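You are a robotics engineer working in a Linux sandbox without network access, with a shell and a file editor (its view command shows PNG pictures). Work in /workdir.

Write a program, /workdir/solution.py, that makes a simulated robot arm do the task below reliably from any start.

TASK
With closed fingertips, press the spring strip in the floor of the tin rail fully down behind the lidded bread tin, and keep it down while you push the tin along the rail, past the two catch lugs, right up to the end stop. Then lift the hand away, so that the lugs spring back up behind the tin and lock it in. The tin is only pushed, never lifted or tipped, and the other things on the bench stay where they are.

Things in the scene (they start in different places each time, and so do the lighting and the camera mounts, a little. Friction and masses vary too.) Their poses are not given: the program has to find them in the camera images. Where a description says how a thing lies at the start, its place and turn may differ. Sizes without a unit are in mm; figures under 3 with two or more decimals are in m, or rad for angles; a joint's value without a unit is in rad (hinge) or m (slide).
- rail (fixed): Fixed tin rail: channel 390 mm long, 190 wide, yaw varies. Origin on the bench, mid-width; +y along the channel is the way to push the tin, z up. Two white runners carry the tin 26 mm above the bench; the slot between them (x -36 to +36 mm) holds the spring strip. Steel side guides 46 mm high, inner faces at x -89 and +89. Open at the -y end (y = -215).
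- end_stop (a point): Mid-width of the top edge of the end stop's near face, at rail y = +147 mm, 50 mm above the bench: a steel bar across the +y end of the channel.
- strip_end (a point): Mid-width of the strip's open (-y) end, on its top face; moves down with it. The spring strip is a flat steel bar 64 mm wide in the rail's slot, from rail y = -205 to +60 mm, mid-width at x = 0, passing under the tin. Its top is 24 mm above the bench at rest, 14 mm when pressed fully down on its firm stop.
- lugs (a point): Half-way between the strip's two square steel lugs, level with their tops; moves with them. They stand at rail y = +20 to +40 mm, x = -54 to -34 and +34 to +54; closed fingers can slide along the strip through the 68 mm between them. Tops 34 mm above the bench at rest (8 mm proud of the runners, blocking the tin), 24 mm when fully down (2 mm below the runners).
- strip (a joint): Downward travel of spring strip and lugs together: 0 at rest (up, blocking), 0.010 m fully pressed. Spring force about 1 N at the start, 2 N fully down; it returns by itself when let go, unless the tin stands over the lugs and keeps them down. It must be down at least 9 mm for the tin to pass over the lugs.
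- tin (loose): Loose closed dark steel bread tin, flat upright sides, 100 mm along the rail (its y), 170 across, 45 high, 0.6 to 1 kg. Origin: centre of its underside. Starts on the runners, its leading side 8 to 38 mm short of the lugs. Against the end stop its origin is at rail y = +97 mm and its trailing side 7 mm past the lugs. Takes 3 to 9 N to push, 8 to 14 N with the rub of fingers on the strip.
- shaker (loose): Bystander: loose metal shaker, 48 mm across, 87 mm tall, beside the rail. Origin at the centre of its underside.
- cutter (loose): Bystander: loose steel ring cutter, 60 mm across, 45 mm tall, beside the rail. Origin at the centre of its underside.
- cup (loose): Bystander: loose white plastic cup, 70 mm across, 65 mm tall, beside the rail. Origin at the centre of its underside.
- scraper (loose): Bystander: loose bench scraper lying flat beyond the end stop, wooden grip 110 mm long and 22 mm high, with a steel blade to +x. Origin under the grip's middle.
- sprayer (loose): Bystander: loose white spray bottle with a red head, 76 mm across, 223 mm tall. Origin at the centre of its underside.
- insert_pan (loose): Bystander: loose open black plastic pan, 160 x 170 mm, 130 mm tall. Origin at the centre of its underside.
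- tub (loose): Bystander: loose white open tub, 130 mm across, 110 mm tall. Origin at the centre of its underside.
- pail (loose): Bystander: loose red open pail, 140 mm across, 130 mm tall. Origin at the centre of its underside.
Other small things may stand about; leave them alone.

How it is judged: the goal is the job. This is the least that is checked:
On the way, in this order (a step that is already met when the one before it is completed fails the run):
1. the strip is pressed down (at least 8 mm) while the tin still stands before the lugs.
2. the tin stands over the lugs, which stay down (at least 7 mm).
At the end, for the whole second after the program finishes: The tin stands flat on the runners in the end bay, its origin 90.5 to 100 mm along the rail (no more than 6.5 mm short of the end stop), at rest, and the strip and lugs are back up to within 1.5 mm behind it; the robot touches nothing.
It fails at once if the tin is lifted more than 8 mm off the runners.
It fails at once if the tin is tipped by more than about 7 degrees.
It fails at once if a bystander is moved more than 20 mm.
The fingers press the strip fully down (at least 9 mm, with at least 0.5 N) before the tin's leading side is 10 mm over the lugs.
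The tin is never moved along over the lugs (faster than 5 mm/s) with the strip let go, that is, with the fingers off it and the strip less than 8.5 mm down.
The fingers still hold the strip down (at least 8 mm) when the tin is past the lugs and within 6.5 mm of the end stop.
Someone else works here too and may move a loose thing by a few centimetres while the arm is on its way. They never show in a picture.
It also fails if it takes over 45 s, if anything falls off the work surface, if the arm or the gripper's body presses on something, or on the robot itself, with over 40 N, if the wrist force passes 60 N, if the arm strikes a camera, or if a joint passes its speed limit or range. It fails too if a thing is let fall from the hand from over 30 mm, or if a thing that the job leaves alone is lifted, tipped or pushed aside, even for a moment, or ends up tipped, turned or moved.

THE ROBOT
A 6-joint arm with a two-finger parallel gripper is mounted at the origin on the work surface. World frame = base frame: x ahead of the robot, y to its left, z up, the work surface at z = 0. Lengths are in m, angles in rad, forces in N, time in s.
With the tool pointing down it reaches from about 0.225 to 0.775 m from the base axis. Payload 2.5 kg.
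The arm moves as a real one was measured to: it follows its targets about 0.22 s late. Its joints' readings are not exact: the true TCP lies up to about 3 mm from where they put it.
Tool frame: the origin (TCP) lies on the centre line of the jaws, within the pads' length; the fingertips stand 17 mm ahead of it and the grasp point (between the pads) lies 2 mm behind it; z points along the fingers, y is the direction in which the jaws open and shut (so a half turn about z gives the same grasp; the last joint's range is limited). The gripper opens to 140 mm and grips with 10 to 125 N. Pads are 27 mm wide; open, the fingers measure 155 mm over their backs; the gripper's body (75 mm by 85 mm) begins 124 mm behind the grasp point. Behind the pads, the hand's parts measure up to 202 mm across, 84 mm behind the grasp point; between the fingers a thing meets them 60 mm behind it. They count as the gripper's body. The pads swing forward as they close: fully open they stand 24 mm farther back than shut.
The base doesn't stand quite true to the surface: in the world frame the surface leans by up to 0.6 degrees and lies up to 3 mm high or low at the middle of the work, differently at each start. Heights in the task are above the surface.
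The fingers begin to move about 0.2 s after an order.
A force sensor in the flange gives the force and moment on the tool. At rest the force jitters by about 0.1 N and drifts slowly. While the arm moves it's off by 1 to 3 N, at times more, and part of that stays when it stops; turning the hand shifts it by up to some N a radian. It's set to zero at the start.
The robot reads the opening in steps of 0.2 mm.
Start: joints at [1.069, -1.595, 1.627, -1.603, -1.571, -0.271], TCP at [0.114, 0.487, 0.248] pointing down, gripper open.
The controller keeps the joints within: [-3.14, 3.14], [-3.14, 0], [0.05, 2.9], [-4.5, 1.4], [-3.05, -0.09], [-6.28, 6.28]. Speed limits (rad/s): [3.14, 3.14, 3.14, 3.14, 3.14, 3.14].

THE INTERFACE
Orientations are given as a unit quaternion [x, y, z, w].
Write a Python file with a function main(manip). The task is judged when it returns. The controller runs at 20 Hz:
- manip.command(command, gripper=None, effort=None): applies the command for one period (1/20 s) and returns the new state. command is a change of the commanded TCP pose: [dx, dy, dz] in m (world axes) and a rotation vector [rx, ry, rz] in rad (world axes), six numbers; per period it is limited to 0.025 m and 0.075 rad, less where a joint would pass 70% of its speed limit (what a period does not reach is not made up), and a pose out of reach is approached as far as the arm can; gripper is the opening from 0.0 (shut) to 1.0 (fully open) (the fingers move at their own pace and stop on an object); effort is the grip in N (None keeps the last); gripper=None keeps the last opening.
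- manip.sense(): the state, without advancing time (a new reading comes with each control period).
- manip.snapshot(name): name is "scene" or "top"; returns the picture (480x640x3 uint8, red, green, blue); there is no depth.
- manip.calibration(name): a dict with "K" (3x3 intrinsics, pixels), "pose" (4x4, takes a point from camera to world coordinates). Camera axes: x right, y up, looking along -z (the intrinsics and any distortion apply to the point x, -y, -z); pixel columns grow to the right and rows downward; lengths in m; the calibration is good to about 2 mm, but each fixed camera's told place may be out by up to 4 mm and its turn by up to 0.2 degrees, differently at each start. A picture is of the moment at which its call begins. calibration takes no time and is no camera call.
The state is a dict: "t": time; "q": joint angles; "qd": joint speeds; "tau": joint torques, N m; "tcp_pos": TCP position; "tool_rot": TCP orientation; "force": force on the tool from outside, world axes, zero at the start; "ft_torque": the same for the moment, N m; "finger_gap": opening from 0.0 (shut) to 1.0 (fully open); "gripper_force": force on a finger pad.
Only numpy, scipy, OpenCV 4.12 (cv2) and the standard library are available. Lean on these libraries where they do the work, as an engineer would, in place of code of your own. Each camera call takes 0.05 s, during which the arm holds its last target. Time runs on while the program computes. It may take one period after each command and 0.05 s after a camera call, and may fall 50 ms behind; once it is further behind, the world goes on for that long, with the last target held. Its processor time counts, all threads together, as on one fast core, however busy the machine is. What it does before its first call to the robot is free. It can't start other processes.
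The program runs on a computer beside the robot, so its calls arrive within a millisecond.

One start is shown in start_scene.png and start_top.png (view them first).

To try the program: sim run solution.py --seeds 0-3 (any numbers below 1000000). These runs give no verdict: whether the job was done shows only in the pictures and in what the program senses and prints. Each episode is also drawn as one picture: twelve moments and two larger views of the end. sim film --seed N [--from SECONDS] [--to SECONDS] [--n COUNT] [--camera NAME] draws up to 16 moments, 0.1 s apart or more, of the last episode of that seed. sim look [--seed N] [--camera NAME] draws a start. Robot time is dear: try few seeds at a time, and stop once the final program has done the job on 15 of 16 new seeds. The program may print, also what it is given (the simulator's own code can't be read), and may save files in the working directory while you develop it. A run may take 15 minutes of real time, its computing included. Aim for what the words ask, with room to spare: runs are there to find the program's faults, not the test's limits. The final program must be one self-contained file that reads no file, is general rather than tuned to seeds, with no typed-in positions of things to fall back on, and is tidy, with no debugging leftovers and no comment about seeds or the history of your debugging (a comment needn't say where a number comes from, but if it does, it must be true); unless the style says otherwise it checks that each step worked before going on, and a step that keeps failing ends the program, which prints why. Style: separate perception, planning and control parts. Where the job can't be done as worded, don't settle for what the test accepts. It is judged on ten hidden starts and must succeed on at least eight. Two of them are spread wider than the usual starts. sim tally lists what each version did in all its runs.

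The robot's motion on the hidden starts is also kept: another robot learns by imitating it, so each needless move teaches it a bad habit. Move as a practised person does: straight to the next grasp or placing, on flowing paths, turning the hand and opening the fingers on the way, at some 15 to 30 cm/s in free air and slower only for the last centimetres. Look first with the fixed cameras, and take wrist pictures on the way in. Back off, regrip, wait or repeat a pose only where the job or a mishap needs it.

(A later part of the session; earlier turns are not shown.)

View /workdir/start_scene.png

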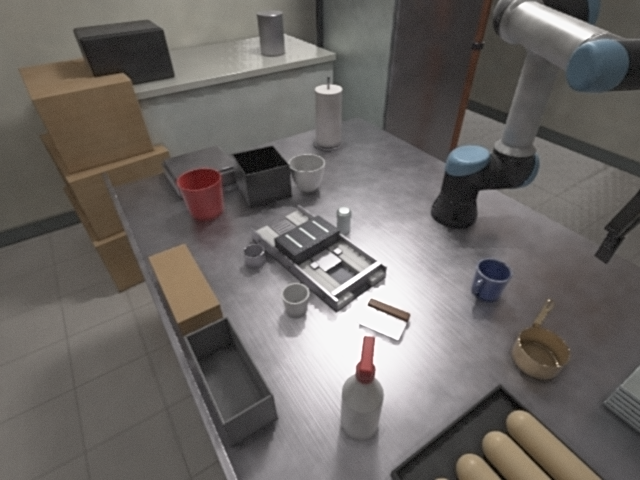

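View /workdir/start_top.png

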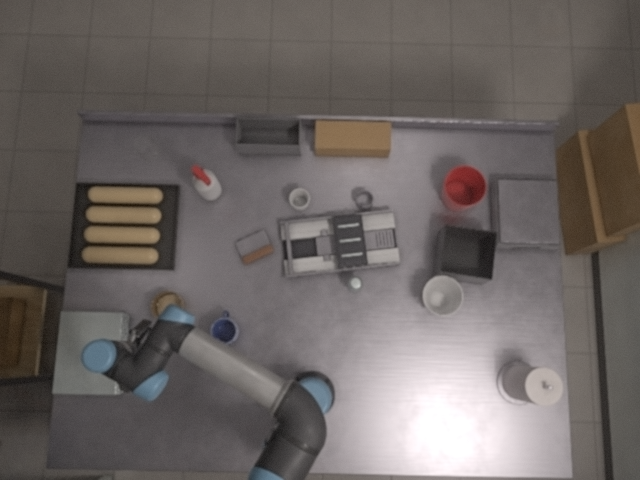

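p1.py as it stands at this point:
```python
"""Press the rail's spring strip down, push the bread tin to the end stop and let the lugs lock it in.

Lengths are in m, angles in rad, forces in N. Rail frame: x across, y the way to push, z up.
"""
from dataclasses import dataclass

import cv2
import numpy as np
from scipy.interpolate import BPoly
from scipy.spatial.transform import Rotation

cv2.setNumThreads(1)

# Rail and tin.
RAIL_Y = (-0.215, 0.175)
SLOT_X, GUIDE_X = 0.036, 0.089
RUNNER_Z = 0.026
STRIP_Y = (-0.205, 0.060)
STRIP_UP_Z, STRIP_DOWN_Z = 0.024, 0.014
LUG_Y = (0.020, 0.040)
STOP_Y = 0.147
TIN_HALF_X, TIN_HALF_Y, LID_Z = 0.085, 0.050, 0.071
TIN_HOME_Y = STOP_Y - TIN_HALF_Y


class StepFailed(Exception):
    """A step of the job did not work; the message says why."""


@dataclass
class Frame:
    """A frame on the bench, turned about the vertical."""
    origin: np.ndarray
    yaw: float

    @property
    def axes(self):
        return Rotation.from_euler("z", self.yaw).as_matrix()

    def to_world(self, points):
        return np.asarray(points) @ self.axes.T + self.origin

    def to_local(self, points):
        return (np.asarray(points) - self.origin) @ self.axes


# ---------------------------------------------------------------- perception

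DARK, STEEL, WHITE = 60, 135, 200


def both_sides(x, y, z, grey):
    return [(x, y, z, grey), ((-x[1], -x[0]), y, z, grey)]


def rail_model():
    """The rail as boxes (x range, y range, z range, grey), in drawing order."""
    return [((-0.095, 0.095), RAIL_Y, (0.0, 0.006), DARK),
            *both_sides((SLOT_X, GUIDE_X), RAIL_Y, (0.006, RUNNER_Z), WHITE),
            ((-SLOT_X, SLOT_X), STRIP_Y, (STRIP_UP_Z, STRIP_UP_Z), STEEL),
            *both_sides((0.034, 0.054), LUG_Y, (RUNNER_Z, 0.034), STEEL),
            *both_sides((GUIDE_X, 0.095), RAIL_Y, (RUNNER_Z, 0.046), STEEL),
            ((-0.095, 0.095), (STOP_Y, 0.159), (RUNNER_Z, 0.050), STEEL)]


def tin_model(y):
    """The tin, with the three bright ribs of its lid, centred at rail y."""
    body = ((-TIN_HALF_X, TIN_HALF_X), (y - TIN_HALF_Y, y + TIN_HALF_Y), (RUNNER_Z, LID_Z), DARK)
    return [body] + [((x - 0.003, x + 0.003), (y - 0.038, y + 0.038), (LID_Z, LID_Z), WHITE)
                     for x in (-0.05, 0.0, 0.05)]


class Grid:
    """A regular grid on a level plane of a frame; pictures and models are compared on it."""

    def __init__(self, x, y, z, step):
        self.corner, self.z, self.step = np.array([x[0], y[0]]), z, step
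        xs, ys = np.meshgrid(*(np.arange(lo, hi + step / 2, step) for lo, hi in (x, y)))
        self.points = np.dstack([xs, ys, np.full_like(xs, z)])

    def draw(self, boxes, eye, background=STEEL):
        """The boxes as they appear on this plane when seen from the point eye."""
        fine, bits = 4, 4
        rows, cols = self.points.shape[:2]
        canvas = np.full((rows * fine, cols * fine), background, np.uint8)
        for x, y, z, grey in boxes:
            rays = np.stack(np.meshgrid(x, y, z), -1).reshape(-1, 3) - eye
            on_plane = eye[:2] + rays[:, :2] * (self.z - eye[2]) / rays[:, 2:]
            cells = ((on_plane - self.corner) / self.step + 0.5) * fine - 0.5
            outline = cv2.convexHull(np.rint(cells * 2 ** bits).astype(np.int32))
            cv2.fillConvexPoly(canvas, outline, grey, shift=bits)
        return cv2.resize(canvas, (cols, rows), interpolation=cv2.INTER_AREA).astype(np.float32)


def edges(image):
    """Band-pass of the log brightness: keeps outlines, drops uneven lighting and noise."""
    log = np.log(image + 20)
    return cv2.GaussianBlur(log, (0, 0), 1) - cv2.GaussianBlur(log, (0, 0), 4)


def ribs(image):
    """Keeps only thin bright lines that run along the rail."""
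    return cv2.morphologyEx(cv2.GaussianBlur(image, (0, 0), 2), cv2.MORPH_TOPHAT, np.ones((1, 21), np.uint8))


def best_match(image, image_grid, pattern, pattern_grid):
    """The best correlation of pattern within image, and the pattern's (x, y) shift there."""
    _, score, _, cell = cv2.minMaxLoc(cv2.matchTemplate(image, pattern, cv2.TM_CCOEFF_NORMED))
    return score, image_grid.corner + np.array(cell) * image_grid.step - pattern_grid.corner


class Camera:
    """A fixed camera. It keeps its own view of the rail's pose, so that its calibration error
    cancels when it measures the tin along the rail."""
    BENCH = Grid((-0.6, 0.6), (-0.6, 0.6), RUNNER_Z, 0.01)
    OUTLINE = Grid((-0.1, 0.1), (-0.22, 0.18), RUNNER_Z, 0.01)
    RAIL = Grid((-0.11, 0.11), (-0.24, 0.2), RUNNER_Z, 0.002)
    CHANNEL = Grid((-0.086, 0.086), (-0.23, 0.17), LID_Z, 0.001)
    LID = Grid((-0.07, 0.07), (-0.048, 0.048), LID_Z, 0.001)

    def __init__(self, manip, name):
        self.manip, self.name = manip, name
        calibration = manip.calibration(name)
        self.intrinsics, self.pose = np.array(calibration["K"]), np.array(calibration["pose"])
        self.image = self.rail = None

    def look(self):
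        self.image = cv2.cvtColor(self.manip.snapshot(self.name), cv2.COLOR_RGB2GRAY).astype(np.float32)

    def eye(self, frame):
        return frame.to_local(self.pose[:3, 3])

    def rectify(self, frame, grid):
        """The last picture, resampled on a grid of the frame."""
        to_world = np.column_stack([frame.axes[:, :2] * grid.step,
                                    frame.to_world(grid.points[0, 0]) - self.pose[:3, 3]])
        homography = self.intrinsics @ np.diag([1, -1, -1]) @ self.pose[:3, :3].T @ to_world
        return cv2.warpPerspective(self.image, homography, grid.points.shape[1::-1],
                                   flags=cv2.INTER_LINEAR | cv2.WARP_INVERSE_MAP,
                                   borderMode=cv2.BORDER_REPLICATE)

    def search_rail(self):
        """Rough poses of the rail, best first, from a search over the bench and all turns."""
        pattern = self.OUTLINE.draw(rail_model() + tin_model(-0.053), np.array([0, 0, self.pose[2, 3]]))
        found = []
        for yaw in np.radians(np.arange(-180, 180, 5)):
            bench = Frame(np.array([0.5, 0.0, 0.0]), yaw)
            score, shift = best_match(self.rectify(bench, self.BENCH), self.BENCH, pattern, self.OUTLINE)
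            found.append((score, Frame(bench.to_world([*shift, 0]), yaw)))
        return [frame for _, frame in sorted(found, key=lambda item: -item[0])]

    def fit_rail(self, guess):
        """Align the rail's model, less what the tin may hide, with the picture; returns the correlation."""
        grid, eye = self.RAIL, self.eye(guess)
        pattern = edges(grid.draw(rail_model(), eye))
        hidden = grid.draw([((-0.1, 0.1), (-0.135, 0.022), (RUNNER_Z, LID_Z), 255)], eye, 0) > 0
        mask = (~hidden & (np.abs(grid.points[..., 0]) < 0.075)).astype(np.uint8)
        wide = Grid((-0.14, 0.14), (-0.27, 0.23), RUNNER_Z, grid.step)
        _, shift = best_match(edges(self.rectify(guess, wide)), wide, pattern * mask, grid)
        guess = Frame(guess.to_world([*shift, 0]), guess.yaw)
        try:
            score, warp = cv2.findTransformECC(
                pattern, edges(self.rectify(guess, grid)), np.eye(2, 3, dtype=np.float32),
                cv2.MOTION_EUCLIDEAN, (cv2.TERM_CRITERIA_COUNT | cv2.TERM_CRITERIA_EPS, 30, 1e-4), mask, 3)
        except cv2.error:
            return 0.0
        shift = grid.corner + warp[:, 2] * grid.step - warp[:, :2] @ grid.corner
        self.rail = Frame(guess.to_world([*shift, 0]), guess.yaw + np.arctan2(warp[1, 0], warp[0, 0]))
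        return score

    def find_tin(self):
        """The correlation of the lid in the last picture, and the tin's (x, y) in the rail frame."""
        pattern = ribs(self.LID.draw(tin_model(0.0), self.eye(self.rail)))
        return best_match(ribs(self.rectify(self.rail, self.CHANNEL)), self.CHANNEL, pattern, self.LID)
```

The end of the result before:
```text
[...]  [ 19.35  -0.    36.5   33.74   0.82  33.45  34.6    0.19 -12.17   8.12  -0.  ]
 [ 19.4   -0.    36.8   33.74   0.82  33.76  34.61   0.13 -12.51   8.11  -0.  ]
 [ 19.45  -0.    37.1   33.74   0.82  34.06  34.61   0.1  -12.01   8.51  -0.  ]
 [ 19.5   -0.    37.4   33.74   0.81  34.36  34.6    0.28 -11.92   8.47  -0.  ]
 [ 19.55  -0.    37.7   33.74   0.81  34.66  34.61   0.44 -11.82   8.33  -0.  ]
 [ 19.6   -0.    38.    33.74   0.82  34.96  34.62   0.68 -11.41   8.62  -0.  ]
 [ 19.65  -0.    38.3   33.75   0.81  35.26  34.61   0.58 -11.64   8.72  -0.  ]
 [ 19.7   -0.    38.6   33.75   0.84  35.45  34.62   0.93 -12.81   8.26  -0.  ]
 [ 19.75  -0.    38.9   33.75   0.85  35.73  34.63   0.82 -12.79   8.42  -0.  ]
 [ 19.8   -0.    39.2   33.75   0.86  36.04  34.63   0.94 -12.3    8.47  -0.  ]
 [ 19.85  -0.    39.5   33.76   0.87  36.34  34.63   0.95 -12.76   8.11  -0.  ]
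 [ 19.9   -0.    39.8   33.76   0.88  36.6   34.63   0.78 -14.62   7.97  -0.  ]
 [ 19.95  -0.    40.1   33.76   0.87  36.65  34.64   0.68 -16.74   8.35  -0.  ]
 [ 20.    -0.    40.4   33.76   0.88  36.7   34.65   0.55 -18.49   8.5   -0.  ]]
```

```bash
cd /workdir; cat p1.py - > solution.py <<'E'


class Perception:
    """Finds the rail once and the tin whenever asked."""
    MIN_RAIL_SCORE, MIN_SECOND_VIEW_SCORE, MIN_TIN_SCORE = 0.62, 0.5, 0.75
    MAX_DISAGREEMENT = 0.025

    def __init__(self, manip):
        self.top, self.scene = Camera(manip, "top"), Camera(manip, "scene")

    def locate_rail(self):
        """The rail's frame: the mean of both cameras' views, or the top view alone if the other is poor."""
        for _ in range(ATTEMPTS):
            self.top.look()
            if any(self.top.fit_rail(guess) > self.MIN_RAIL_SCORE for guess in self.top.search_rail()[:8]):
                break
        else:
            raise StepFailed("the rail is not to be seen in the top picture")
        self.scene.look()
        if (self.scene.fit_rail(self.top.rail) < self.MIN_SECOND_VIEW_SCORE
                or np.linalg.norm(self.scene.rail.origin - self.top.rail.origin) > self.MAX_DISAGREEMENT):
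            self.scene.rail = self.top.rail
        views = self.top.rail, self.scene.rail
        return Frame(np.mean([view.origin for view in views], axis=0), np.mean([view.yaw for view in views]))

    def locate_tin(self):
        """The tin's (x, y) in the rail frame from a new picture, or None if neither camera sees it."""
        for camera in (self.scene, self.top):
            camera.look()
            score, place = camera.find_tin()
            if score > self.MIN_TIN_SCORE:
                return place
        return None


# ---------------------------------------------------------------- planning (TCP points, rail frame)

FINGERTIP, PAD_HALF_WIDTH = 0.017, 0.0135
LANDING_GAP = 0.020                     # between pads and tin on the way down
SLOW_ZONE = 0.008                       # crept through ahead of an expected hard contact
CLEAR_Z = LID_Z + FINGERTIP + 0.015
PRESSED_Z = STRIP_DOWN_Z + FINGERTIP
PUSH_END_Y = TIN_HOME_Y - TIN_HALF_Y - PAD_HALF_WIDTH
BASE_BERTH = 0.40                       # the approach bows out towards this distance from the base
TRAVEL_SPEED, PUSH_SPEED, CREEP_SPEED = 0.28, 0.07, 0.011
TRAVEL_ACCEL, LANDING_DECEL, PUSH_ACCEL = 0.6, 0.2, 0.12


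def hand_turn(tool_rot, rail):
    """The least turn (rotation vector) that points the hand down with its jaws across the rail."""
    turns = [Rotation.from_euler("xz", [np.pi, rail.yaw + side * np.pi / 2]) * Rotation.from_quat(tool_rot).inv()
             for side in (-1, 1)]
    return min(turns, key=lambda turn: turn.magnitude()).as_rotvec()


def bezier(*points):
    return BPoly(np.array(points)[:, None], [0, 1])(np.linspace(0, 1, 120))


class Trajectory:
    """A path timed within the limits on speed and acceleration."""

    def __init__(self, path, start_speed=0.0, end_speed=0.0, decel=TRAVEL_ACCEL):
        chords = np.diff(path, axis=0)
        lengths = np.linalg.norm(chords, axis=1)
        curvature = np.linalg.norm(np.diff(chords / lengths[:, None], axis=0), axis=1) / lengths[1:]
        speed = np.r_[start_speed, np.minimum(TRAVEL_SPEED, np.sqrt(TRAVEL_ACCEL / (curvature + 1e-9))), end_speed]
        for i, length in enumerate(lengths):
            speed[i + 1] = min(speed[i + 1], np.sqrt(speed[i] ** 2 + 2 * TRAVEL_ACCEL * length))
        for i, length in reversed(list(enumerate(lengths))):
            speed[i] = min(speed[i], np.sqrt(speed[i + 1] ** 2 + 2 * decel * length))
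        self.path = path
        self.times = np.r_[0, np.cumsum(2 * lengths / (speed[:-1] + speed[1:]))]
        self.duration = self.times[-1]

    def position(self, t):
        return np.array([np.interp(t, self.times, axis) for axis in self.path.T])

    def velocity(self, t):
        return (self.position(t + PERIOD) - self.position(t)) / PERIOD


def plan_approach(rail, tin, start, velocity=None):
    """One sweep from start, over the tin and straight down behind it, ending at a creep on the strip.
    Given a velocity, the sweep carries on from a motion under way."""
    landing_y = tin[1] - TIN_HALF_Y - PAD_HALF_WIDTH - LANDING_GAP
    if landing_y < STRIP_Y[0]:
        raise StepFailed("the tin leaves no room on the strip behind it")
    above = np.array([tin[0] / 2, landing_y, CLEAR_Z])
    drop = max(start[2] - CLEAR_Z, 0.01)
    if velocity is None:
        speed, crest = 0.0, above + [0, 0, drop]
        lead = rail.to_world((start + crest) / 2)
        if np.linalg.norm(crest - start) > BASE_BERTH:
            lead[:2] *= max(1, BASE_BERTH / np.linalg.norm(lead[:2]))
        lead = rail.to_local(lead)
    else:
        speed, crest = np.linalg.norm(velocity), above + [0, 0, drop / 2]
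        lead = start + velocity / speed * np.linalg.norm(above - start) / 3
    descent = np.linspace(above, [*above[:2], PRESSED_Z + SLOW_ZONE], 40)[1:]
    return Trajectory(np.vstack([bezier(start, lead, crest, above), descent]), speed, CREEP_SPEED, LANDING_DECEL)


def push_speed(y, elapsed):
    """Speed along the rail: ease in, cruise, then slow to a creep ahead of the end stop."""
    left = max(PUSH_END_Y - SLOW_ZONE - y, 0)
    return min(PUSH_SPEED, PUSH_ACCEL * (elapsed + PERIOD), np.sqrt(CREEP_SPEED ** 2 + 2 * PUSH_ACCEL * left))


def plan_retreat(start):
    """Ease back off the tin, so that the pads cannot drag it up, and curve upwards clear of it."""
    back = start + [0, -0.008, 0]
    return Trajectory(bezier(start, back, back + [0, 0, 0.002], back + [0, -0.004, 0.03], back + [0, -0.008, 0.10]))


# ---------------------------------------------------------------- control

PRESS_FORCE, FIRM_FORCE, BUMP_FORCE = 7.0, 5.0, 10.0
STOP_FORCE_RISE, MAX_PUSH_FORCE = 6.0, 32.0
PRESS_PRELOAD = 0.0004                  # target below the measured height, for about PRESS_FORCE
PRESS_P, PRESS_I = 3e-5, 2e-5           # m per N, and m per N each period
HEIGHT_TOLERANCE, STOP_TOLERANCE, HOME_TOLERANCE = 0.008, 0.016, 0.007
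CHECK_HEIGHTS = (CLEAR_Z + 0.10, CLEAR_Z + 0.035)


class Arm:
    """The arm in the rail frame, fingers shut; keeps track of the commanded TCP position."""
    MAX_STEP = 0.022

    def __init__(self, manip, rail):
        self.manip, self.rail = manip, rail
        self.state = manip.sense()
        self.target = self.position
        self.force_bias = np.zeros(3)

    @property
    def time(self):
        return self.manip.sense()["t"]

    @property
    def position(self):
        return self.rail.to_local(self.state["tcp_pos"])

    @property
    def force(self):
        return np.asarray(self.state["force"]) @ self.rail.axes - self.force_bias

    def step(self, move, turn=(0, 0, 0)):
        move = np.asarray(move) / max(1, np.linalg.norm(move) / self.MAX_STEP)
        self.target = self.target + move
        self.state = self.manip.command([*self.rail.axes @ move, *turn], gripper=0.0, effort=30)


def approach(arm, perception, tin):
    """Sweep down onto the strip, turning and shutting the hand and checking on the tin on the way.
    Ends early on a bump."""
    trajectory, begun = plan_approach(arm.rail, tin, arm.target), arm.time
    shares = np.hanning(max(0.6 * trajectory.duration, 1.0) // PERIOD)
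    turns = iter(np.outer(shares / shares.sum(), hand_turn(arm.state["tool_rot"], arm.rail)))
    checks = [height for height in CHECK_HEIGHTS if height < arm.target[2]]
    while arm.time - begun < trajectory.duration and arm.force[2] < BUMP_FORCE:
        if checks and arm.target[2] < checks[0]:
            checks.pop(0)
            now, seen = arm.time, perception.locate_tin()
            if seen is not None and abs(seen[1] - tin[1]) > LANDING_GAP / 4:
                trajectory = plan_approach(arm.rail, seen, arm.target, trajectory.velocity(now - begun))
                tin, begun = seen, now
        arm.step(trajectory.position(arm.time - begun + PERIOD) - arm.target, next(turns, (0, 0, 0)))
        if arm.position[2] > STRIP_UP_Z + FINGERTIP + HEIGHT_TOLERANCE:
            arm.force_bias += 0.1 * arm.force


def press(arm):
    """Creep down to a firm contact; true if it is at the height of the strip's stop."""
    while arm.force[2] < FIRM_FORCE:
        if arm.position[2] < PRESSED_Z - 1.5 * HEIGHT_TOLERANCE:
            return False
        arm.step([0, 0, -CREEP_SPEED * PERIOD])
    # The target runs ahead of the lagging arm: take that lead back before it turns into force.
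    arm.step([0, 0, arm.position[2] - PRESS_PRELOAD - arm.target[2]])
    return arm.position[2] < PRESSED_Z + HEIGHT_TOLERANCE


def push(arm):
    """Slide along the strip, holding it down with a steady force, until the tin will go no farther;
    true if that happens at the end stop."""
    begun, last_error, drags = arm.time, 0.0, []
    while arm.position[1] < PUSH_END_Y + STOP_TOLERANCE and arm.time - begun < 12:
        drag, y = -arm.force[1], arm.position[1]
        drags.append(drag)
        near_stop = y > PUSH_END_Y - STOP_TOLERANCE
        if drag > MAX_PUSH_FORCE or near_stop and drag > np.median(drags[-20:]) + STOP_FORCE_RISE:
            arm.step([0, y - arm.target[1], 0])
            return near_stop
        error = np.clip(arm.force[2] - PRESS_FORCE, -6, 3)
        rise = PRESS_P * (error - last_error) + PRESS_I * error
        last_error = error
        # Wait for the press to catch up whenever it weakens towards the spring's own force.
        firmness = np.interp(arm.force[2], [2.0, 4.0], [0, 1])
        arm.step([0, firmness * push_speed(arm.target[1], arm.time - begun) * PERIOD, rise])
    return False


def retreat(arm):
    trajectory = plan_retreat(arm.target)
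    for t in np.arange(0, trajectory.duration + ARM_LAG, PERIOD):
        arm.step(trajectory.position(t + PERIOD) - arm.target)


def attempt(arm, perception):
    """One go at the job, ending with the hand lifted away; returns what went wrong, or None."""
    tin = perception.locate_tin()
    if tin is None:
        return "the tin is not to be seen on the rail"
    approach(arm, perception, tin)
    pressed = press(arm)
    stopped = pressed and push(arm)
    retreat(arm)
    if not pressed:
        return "the fingers did not get the strip down onto its stop"
    tin = perception.locate_tin()
    if tin is None:
        return None if stopped else "the push did not end at the end stop"
    if tin[1] < TIN_HOME_Y - HOME_TOLERANCE:
        return f"the tin stands {1000 * (TIN_HOME_Y - tin[1]):.0f} mm short of the end stop"
    return None


def main(manip):
    try:
        perception = Perception(manip)
        arm = Arm(manip, perception.locate_rail())
        for number in range(1, ATTEMPTS + 1):
            fault = attempt(arm, perception)
            if fault is None:
                print("Done: the tin is at the end stop and the hand is clear.")
                return
            print(f"Attempt {number} failed: {fault}.")
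        raise StepFailed(fault)
    except StepFailed as failure:
        print(f"Giving up: {failure}.")
E
sed -i 's/^TIN_HOME_Y = STOP_Y - TIN_HALF_Y/&\n\nPERIOD, ARM_LAG = 0.05, 0.22\nATTEMPTS = 3/' solution.py
cat > wrap.txt <<'E'

_main=main
PROBE=False
def main(m):
    k=int(abs(m.calibration('top')['pose'][0][3])*1e7)%100000
    fh=open(f'logs/{k}.txt','w');print('id',k);L=[];A=[]
    _st=Arm.step
    def st(s,*a):
        _st(s,*a);A[:]=[s];L.append([s.state['t'],*s.target*1e3,*s.position*1e3,*s.force]);print(*['%8.2f'%v for v in L[-1]],file=fh,flush=True)
    Arm.step=st
    _ft=Camera.find_tin;T=[]
    def ft(s):
        r=_ft(s);T.append('%s t%.1f %.2f %s'%(s.name[0],m.sense()['t'],r[0],np.round(r[1]*1e3)));return r
    Camera.find_tin=ft
    _fr=Camera.fit_rail
    def fr(s,g):
        r=_fr(s,g);print(s.name,round(r,2),np.round(s.rail.origin[:2]*1e3),np.degrees(s.rail.yaw).round(1));return r
    Camera.fit_rail=fr
    g=globals();_pu=push
    def pu(a):
        i=len(L);r=_pu(a);l=np.array(L[i:])
        print('push',r,'t %.1f-%.1f z0 %.1f z1 %.1f yend %.1f | fz min %.1f max %.1f drag med %.1f'%(l[0,0],l[-1,0],l[0,6],l[-1,6],l[-1,5],l[:,9].min(),l[:,9].max(),-np.median(l[:,8])),'bias',a.force_bias.round(1));return r
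    g['push']=pu
    _main(m);print(' | '.join(T))
    if PROBE:
        a=A[0]
        while a.target[2]>.056:a.step([0,0,-.003])
        for _ in range(10):a.step([0,0,0])
        a.force_bias+=a.force;o=[]
        while a.force[2]<4.5 and a.target[2]>.02:a.step([0,0,-.0004]);o.append('%.1f:%.1f'%(a.position[2]*1e3,a.force[2]))
        print(*o[-34:]);retreat(a)
E
mkdir -p logs; cat solution.py wrap.txt | sed s/PROBE=False/PROBE=True/ > dbg.py; sim run dbg.py --seeds 0-2; tail -n +75 logs/75390.txt | head -135
```

```text
seed 0: ran (17.65 s)
  peaks (forces smoothed over 0.04 s; joint_speed as a share of its limit): {'wrist_N': 24.11, 'joint_speed': 0.25}
  printed:
    id 75390
    top 0.85 [ 549. -123.] -16.9
    scene 0.84 [ 536. -128.] -16.6
    push True t 5.2-9.3 z0 33.4 z1 34.7 yend 36.8 | fz min 3.2 max 16.3 drag med 10.0 bias [ 0.4 -0.1 -0.1]
    Done: the tin is at the end stop and the hand is clear.
    s t0.1 0.95 [  3. -43.] | s t3.0 0.95 [  2. -42.] | s t3.5 0.95 [  3. -43.] | s t10.5 0.96 [ 4. 95.]
    47.7:0.3 47.3:0.4 46.9:0.1 46.5:0.2 46.1:0.3 45.7:0.4 45.3:0.5 44.9:0.6 44.5:1.7 44.1:1.9 43.7:1.6 43.3:2.1 42.9:1.7 42.5:1.7 42.1:2.0 41.7:1.9 41.3:1.9 40.9:1.8 40.5:1.9 40.2:2.1 39.7:2.0 39.4:2.0 39.0:1.7 38.6:1.8 38.2:1.8 37.8:1.9 37.4:2.0 37.0:2.1 36.6:1.9 36.2:1.9 35.8:2.6 35.4:2.6 35.0:2.3 34.6:8.6
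seed 1: ran (17.25 s)
  peaks (forces smoothed over 0.04 s; joint_speed as a share of its limit): {'wrist_N': 30.82, 'joint_speed': 0.36}
  printed:
    id 87137
    top 0.87 [541.  28.] 15.2
    scene 0.71 [546.  22.] 15.6
    push True t 5.2-8.6 z0 31.1 z1 31.8 yend 27.5 | fz min 2.9 max 15.8 drag med 9.1 bias [ 2.8  2.1 -0.3]
    Done: the tin is at the end stop and the hand is clear.
    s t0.1 0.94 [  0. -54.] | s t2.8 0.92 [  0. -53.] | s t3.3 0.93 [  0. -53.] | s t9.8 0.95 [ 1. 97.]
    44.7:0.1 44.3:0.2 43.9:0.2 43.5:0.3 43.1:0.2 42.7:0.3 42.3:0.3 41.9:1.4 41.6:1.3 41.2:1.3 40.8:1.1 40.4:0.8 40.0:1.2 39.6:0.9 39.2:0.7 38.8:0.9 38.4:0.9 38.0:1.1 37.6:1.4 37.2:1.4 36.8:1.4 36.4:1.6 36.0:1.9 35.6:1.5 35.2:1.7 34.8:1.7 34.4:1.5 34.0:1.1 33.6:1.4 33.2:1.4 32.8:1.8 32.4:1.8 32.0:1.7 31.7:10.2
seed 2: ran (17.1 s)
  peaks (forces smoothed over 0.04 s; joint_speed as a share of its limit): {'wrist_N': 30.55, 'joint_speed': 0.25}
  printed:
    id 83217
    top 0.83 [501. -27.] -14.2
    scene 0.74 [491. -20.] -13.9
    push True t 5.2-8.7 z0 30.2 z1 32.0 yend 30.9 | fz min 3.9 max 22.8 drag med 11.6 bias [ 0.2 -0.2  0.4]
    Done: the tin is at the end stop and the hand is clear.
    s t0.1 0.96 [  3. -44.] | s t2.7 0.95 [  3. -45.] | s t3.2 0.95 [  3. -45.] | s t9.9 0.96 [ 2. 97.]
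    44.7:0.3 44.3:0.2 43.9:0.5 43.5:0.4 43.1:0.2 42.7:0.8 42.3:0.6 41.9:1.2 41.6:1.9 41.2:1.6 40.8:1.8 40.4:1.5 40.0:1.7 39.6:1.7 39.2:1.4 38.8:1.5 38.4:1.4 38.0:1.6 37.6:1.6 37.2:1.5 36.8:1.4 36.4:1.8 36.0:1.8 35.6:1.9 35.2:1.9 34.8:1.9 34.4:2.1 34.0:2.0 33.6:2.1 33.2:2.1 32.8:2.1 32.4:2.0 32.0:3.3 31.8:13.1
seed 0 drawn, picture: /workdir/pics/film_11_0.png
seed 1 drawn, picture: /workdir/pics/film_11_1.png
seed 2 drawn, picture: /workdir/pics/film_11_2.png
3 run
    4.00     1.50  -126.50    61.84     1.18  -125.73    88.71    -0.99     0.64    -0.18
    4.05     1.50  -126.50    57.28     1.38  -126.04    82.01     0.05     0.28    -0.22
    4.10     1.50  -126.50    53.23     1.49  -126.24    75.81     0.31    -0.35    -0.09
    4.15     1.50  -126.50    49.67     1.55  -126.35    70.11    -0.11     0.34    -0.08
    4.20     1.50  -126.50    46.62     1.57  -126.42    64.92     0.32     0.04     0.49
    4.25     1.50  -126.50    44.04     1.57  -126.46    60.20     0.59    -0.16     0.44
    4.30     1.50  -126.50    42.01     1.57  -126.49    56.01     0.24     0.14    -0.37
    4.35     1.50  -126.50    40.48     1.55  -126.50    52.34    -0.16    -0.57    -0.93
    4.40     1.50  -126.50    39.51     1.53  -126.50    49.11    -0.76     0.13    -0.12
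    4.45     1.50  -126.50    39.00     1.51  -126.49    46.40     0.26     0.43    -0.39
    4.50     1.50  -126.50    38.45     1.54  -126.52    44.27     0.32     0.06     0.29
    4.55     1.50  -126.50    37.90     1.54  -126.51    42.57    -0.07     0.65     1.55
    4.60     1.50  -126.50    37.35     1.53  -126.50    41.26    -0.20     0.52     1.66
    4.65     1.50  -126.50    36.80     1.54  -126.51    40.20    -0.45     0.35     1.56
    4.70     1.50  -126.50    36.25     1.55  -126.50    39.33    -0.80     0.42     2.07
    4.75     1.50  -126.50    35.70     1.55  -126.50    38.56    -0.48    -0.01     2.19
    4.80     1.50  -126.50    35.15     1.55  -126.50    37.87    -0.67     0.44     1.63
    4.85     1.50  -126.50    34.60     1.55  -126.50    37.24    -0.43     0.07     1.79
    4.90     1.50  -126.50    34.05     1.55  -126.49    36.63    -0.56     0.53     1.89
    4.95     1.50  -126.50    33.50     1.55  -126.50    36.05    -0.64     0.78     1.77
    5.00     1.50  -126.50    32.95     1.56  -126.49    35.48    -0.87     0.42     1.98
    5.05     1.50  -126.50    32.40     1.56  -126.50    34.92    -0.84     0.38     2.24
    5.10     1.50  -126.50    31.85     1.56  -126.49    34.36    -0.95     0.35     2.06
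    5.15     1.50  -126.50    31.30     1.57  -126.50    33.81    -1.78     0.24     5.62
    5.20     1.50  -126.50    33.41     1.68  -126.54    33.52    -4.71     1.19    13.04
    5.25     1.50  -126.20    33.56     1.74  -126.56    33.40    -5.98     1.38    16.35
    5.30     1.50  -125.60    33.62     1.73  -126.52    33.51    -5.31     1.73    13.81
    5.35     1.50  -124.70    33.68     1.71  -126.42    33.62    -4.39     1.05    11.44
    5.40     1.50  -123.50    33.74     1.67  -126.32    33.72    -3.74    -0.88     8.33
    5.45     1.50  -122.00    33.72     1.65  -126.18    33.82    -2.80    -4.02     6.50
    5.50     1.50  -120.20    33.65     1.67  -125.79    33.91    -1.16    -4.38     3.74
    5.55     1.50  -118.37    33.50     1.73  -124.82    33.94    -0.14    -3.26     3.71
    5.60     1.50  -116.32    33.44     1.76  -123.63    33.96    -0.46    -3.48     3.17
    5.65     1.50  -114.74    33.34     1.77  -122.27    33.94    -0.61    -3.70     3.58
    5.70     1.50  -112.37    33.29     1.80  -120.77    33.93    -0.15    -4.23     3.54
    5.75     1.50  -109.84    33.22     1.82  -119.19    33.92     0.21    -4.60     4.33
    5.80     1.50  -106.34    33.19     1.86  -117.46    33.92    -0.26    -4.80     4.42
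    5.85     1.50  -102.84    33.14     1.90  -115.47    33.91    -0.04    -5.38     4.83
    5.90     1.50   -99.34    33.11     1.95  -113.13    33.91    -0.01    -6.80     5.93
    5.95     1.50   -95.84    33.12     1.99  -110.47    33.90     0.57    -6.47     5.96
    6.00     1.50   -92.34    33.10     2.04  -107.56    33.91     0.30    -5.99     6.58
    6.05     1.50   -88.84    33.11     2.08  -104.46    33.92    -0.38    -7.04     6.74
    6.10     1.50   -85.34    33.11     2.11  -101.26    33.93    -0.65   -14.20     6.09
    6.15     1.50   -81.84    33.07     2.13   -98.12    33.95    -0.01    -8.66     7.15
    6.20     1.50   -78.34    33.11     2.16   -94.75    33.96     0.14    -9.34     7.40
    6.25     1.50   -74.84    33.12     2.19   -91.35    33.98    -0.64    -9.66     7.41
    6.30     1.50   -71.34    33.13     2.21   -87.92    34.00    -0.67    -9.91     7.65
    6.35     1.50   -67.84    33.15     2.23   -84.46    34.01    -0.17    -9.66     8.19
    6.40     1.50   -64.34    33.19     2.24   -81.00    34.02    -0.20   -10.17     7.58
    6.45     1.50   -60.84    33.18     2.26   -77.54    34.05    -0.36    -9.74     7.79
    6.50     1.50   -57.34    33.21     2.27   -74.05    34.07    -0.70   -10.43     7.87
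    6.55     1.50   -53.84    33.23     2.28   -70.57    34.09    -0.63   -10.80     7.81
    6.60     1.50   -50.34    33.24     2.29   -67.09    34.10    -0.10   -10.77     8.12
    6.65     1.50   -46.84    33.27     2.30   -63.59    34.13     0.28   -10.34     7.88
    6.70     1.50   -43.34    33.28     2.31   -60.11    34.14     0.64    -9.95     8.24
    6.75     1.50   -39.84    33.32     2.31   -56.62    34.16    -0.23   -10.52     8.46
    6.80     1.50   -36.34    33.35     2.31   -53.13    34.18    -0.70   -10.78     8.08
    6.85     1.50   -32.84    33.36     2.32   -49.63    34.20     0.44   -10.42     8.40
    6.90     1.50   -29.34    33.40     2.32   -46.13    34.22    -0.42   -11.00     9.68
    6.95     1.50   -25.84    33.49     2.32   -42.63    34.24    -0.49   -11.00     8.73
    7.00     1.50   -22.34    33.50     2.32   -39.13    34.26    -0.38   -10.51     7.85
    7.05     1.50   -18.84    33.49     2.31   -35.61    34.29    -0.02   -11.08     8.30
    7.10     1.50   -15.34    33.53     2.31   -32.09    34.31    -0.37   -10.03     8.34
    7.15     1.50   -11.84    33.56     2.30   -28.59    34.33    -0.14   -10.48     8.58
    7.20     1.50    -8.34    33.60     2.31   -25.09    34.35    -0.19   -10.01     7.73
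    7.25     1.50    -4.84    33.59     2.30   -21.58    34.36    -0.08   -10.68     6.86
    7.30     1.50    -1.34    33.56     2.30   -18.08    34.39     0.14   -11.11     7.54
    7.35     1.50     2.16    33.59     2.31   -14.58    34.40     0.29   -10.57     8.44
    7.40     1.50     5.66    33.64     2.31   -11.09    34.42    -0.07   -10.85     8.65
    7.45     1.50     9.16    33.68     2.33    -7.59    34.44     0.10   -10.78     7.85
    7.50     1.50    12.34    33.68     2.33    -4.09    34.46     0.04   -10.39     8.54
    7.55     1.50    15.20    33.73     2.33    -0.60    34.47     0.05   -10.05     8.13
    7.60     1.50    17.75    33.74     2.33     2.81    34.49     0.18   -10.30     7.72
    7.65     1.50    19.97    33.74     2.31     6.08    34.51    -0.08   -10.70     7.95
    7.70     1.50    21.87    33.77     2.31     9.15    34.53    -0.15   -10.06     7.65
    7.75     1.50    23.45    33.77     2.31    11.98    34.54    -0.27   -10.18     7.92
    7.80     1.50    24.69    33.80     2.30    14.54    34.56     0.06    -9.74     8.00
    7.85     1.50    25.58    33.82     2.29    16.81    34.56     0.32   -10.12     8.19
    7.90     1.50    26.13    33.85     2.27    18.78    34.57    -0.08    -9.61     8.11
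    7.95     1.50    26.68    33.87     2.26    20.43    34.59    -0.17    -9.92     7.80
    8.00     1.50    27.23    33.88     2.25    21.79    34.60    -0.26   -10.04     7.79
    8.05     1.50    27.78    33.89     2.24    22.89    34.61     0.15    -9.30     7.30
    8.10     1.50    28.33    33.88     2.23    23.81    34.61     0.32    -9.16     7.70
    8.15     1.50    28.88    33.91     2.22    24.61    34.62    -0.08    -9.66     7.50
    8.20     1.50    29.43    33.91     2.21    25.31    34.63     0.05    -9.82     7.43
    8.25     1.50    29.98    33.92     2.20    25.97    34.63    -0.04   -10.25     7.69
    8.30     1.50    30.53    33.94     2.20    26.60    34.64     0.08    -9.87     7.37
    8.35     1.50    31.08    33.94     2.19    27.19    34.64    -0.23   -10.37     7.88
    8.40     1.50    31.63    33.97     2.18    27.78    34.64    -0.24   -10.03     7.41
    8.45     1.50    32.18    33.96     2.18    28.35    34.65    -0.30    -9.60     7.57
    8.50     1.50    32.73    33.98     2.17    28.93    34.65     0.26    -9.32     7.03
    8.55     1.50    33.28    33.97     2.17    29.49    34.66    -0.11    -9.42     6.83
    8.60     1.50    33.83    33.96     2.16    30.05    34.65     0.15    -9.66     6.77
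    8.65     1.50    34.38    33.95     2.16    30.61    34.66     0.06   -10.01     6.73
    8.70     1.50    34.93    33.94     2.16    31.15    34.66    -0.13    -9.67     7.10
    8.75     1.50    35.48    33.96     2.16    31.70    34.66    -0.04    -9.47     6.89
    8.80     1.50    36.03    33.95     2.16    32.24    34.67     0.10    -9.58     7.04
    8.85     1.50    36.58    33.95     2.16    32.80    34.67    -0.27    -9.46     6.99
    8.90     1.50    37.13    33.95     2.17    33.34    34.67    -0.32    -9.77     6.98
    8.95     1.50    37.68    33.95     2.17    33.89    34.67    -0.76   -10.05     7.28
    9.00     1.50    38.23    33.97     2.17    34.44    34.67    -0.34   -10.14     7.52
    9.05     1.50    38.78    33.98     2.17    34.98    34.67    -0.50   -10.45     7.08
    9.10     1.50    39.33    33.97     2.19    35.46    34.68    -0.02   -10.96     6.72
    9.15     1.50    39.88    33.96     2.22    35.99    34.69     0.56   -10.74     6.68
    9.20     1.50    40.43    33.95     2.24    36.53    34.69     0.80   -10.83     6.62
    9.25     1.50    40.98    33.94     2.24    36.68    34.70    -0.05   -16.81     7.28
    9.30     1.50    36.68    33.94     2.24    36.78    34.72    -0.50   -20.68     7.74
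    9.35     1.50    35.93    33.95     2.24    36.70    34.73    -0.36   -19.80     7.46
    9.40     1.50    33.70    34.20     2.24    36.51    34.71     0.06   -14.85     7.24
    9.45     1.50    31.49    35.52     2.24    36.30    34.70     0.55    -7.78     6.71
    9.50     1.50    29.82    38.57     2.19    35.95    34.76     1.79    -0.50     3.89
    9.55     1.50    28.55    43.40     1.91    35.25    34.99     0.68     1.91     1.42
    9.60     1.50    27.48    49.81     1.64    33.90    35.96     0.62     1.67     1.80
    9.65     1.50    26.49    57.74     1.52    32.41    38.04     0.40     1.04     1.11
    9.70     1.50    25.51    67.19     1.47    30.96    41.38     0.24     1.44     0.08
    9.75     1.50    24.53    78.14     1.47    29.59    46.04    -0.12    -0.58    -1.08
    9.80     1.50    23.58    90.07     1.48    28.26    52.07     0.11     0.49    -0.84
    9.85     1.50    22.79   100.78     1.59    27.09    59.56     0.01     0.30    -0.47
    9.90     1.50    22.16   109.99     1.76    25.99    68.28    -0.79     0.46    -0.91
    9.95     1.50    21.66   117.70     1.96    24.99    77.71    -0.32     0.28    -0.80
   10.00     1.50    21.27   123.90     2.12    24.08    87.24    -0.36     0.75    -0.82
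   10.05     1.50    20.99   128.61     2.21    23.29    96.36    -0.42     1.20    -0.09
   10.10     1.50    20.80   131.75     2.24    22.63   104.72     0.55     0.40     0.79
   10.15     1.50    20.73   133.07     2.20    22.10   112.05     0.08     0.88    -0.04
   10.20     1.50    20.68   133.94     2.14    21.67   118.17    -0.58     0.14    -0.29
   10.25     1.50    20.68   133.94     2.05    21.35   122.96    -0.75     0.12     0.51
   10.30     1.50    20.68   133.94     1.95    21.12   126.54     0.31    -0.00     0.64
   10.35     1.50    20.68   133.94     1.85    20.97   129.05    -0.05    -0.33     0.03
   10.40     1.50    20.68   133.94     1.75    20.86   130.75    -0.33     0.58     0.02
   10.45     1.50    20.68   133.94     1.68    20.79   131.87    -0.26     0.74    -0.48
   10.55     1.50    20.68   130.94     1.59    20.73   133.08    -0.14     0.59    -0.21
   10.60     1.50    20.68   127.94     1.63    20.70   133.24     0.17     0.56     0.38
   10.65     1.50    20.68   124.94     1.63    20.69   132.70     0.26     0.27     0.51
   10.70     1.50    20.68   121.94     1.63    20.68   131.46     0.48     0.43     0.73
   10.75     1.50    20.68   118.94     1.61    20.68   129.64    -0.47    -0.07     0.70
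```

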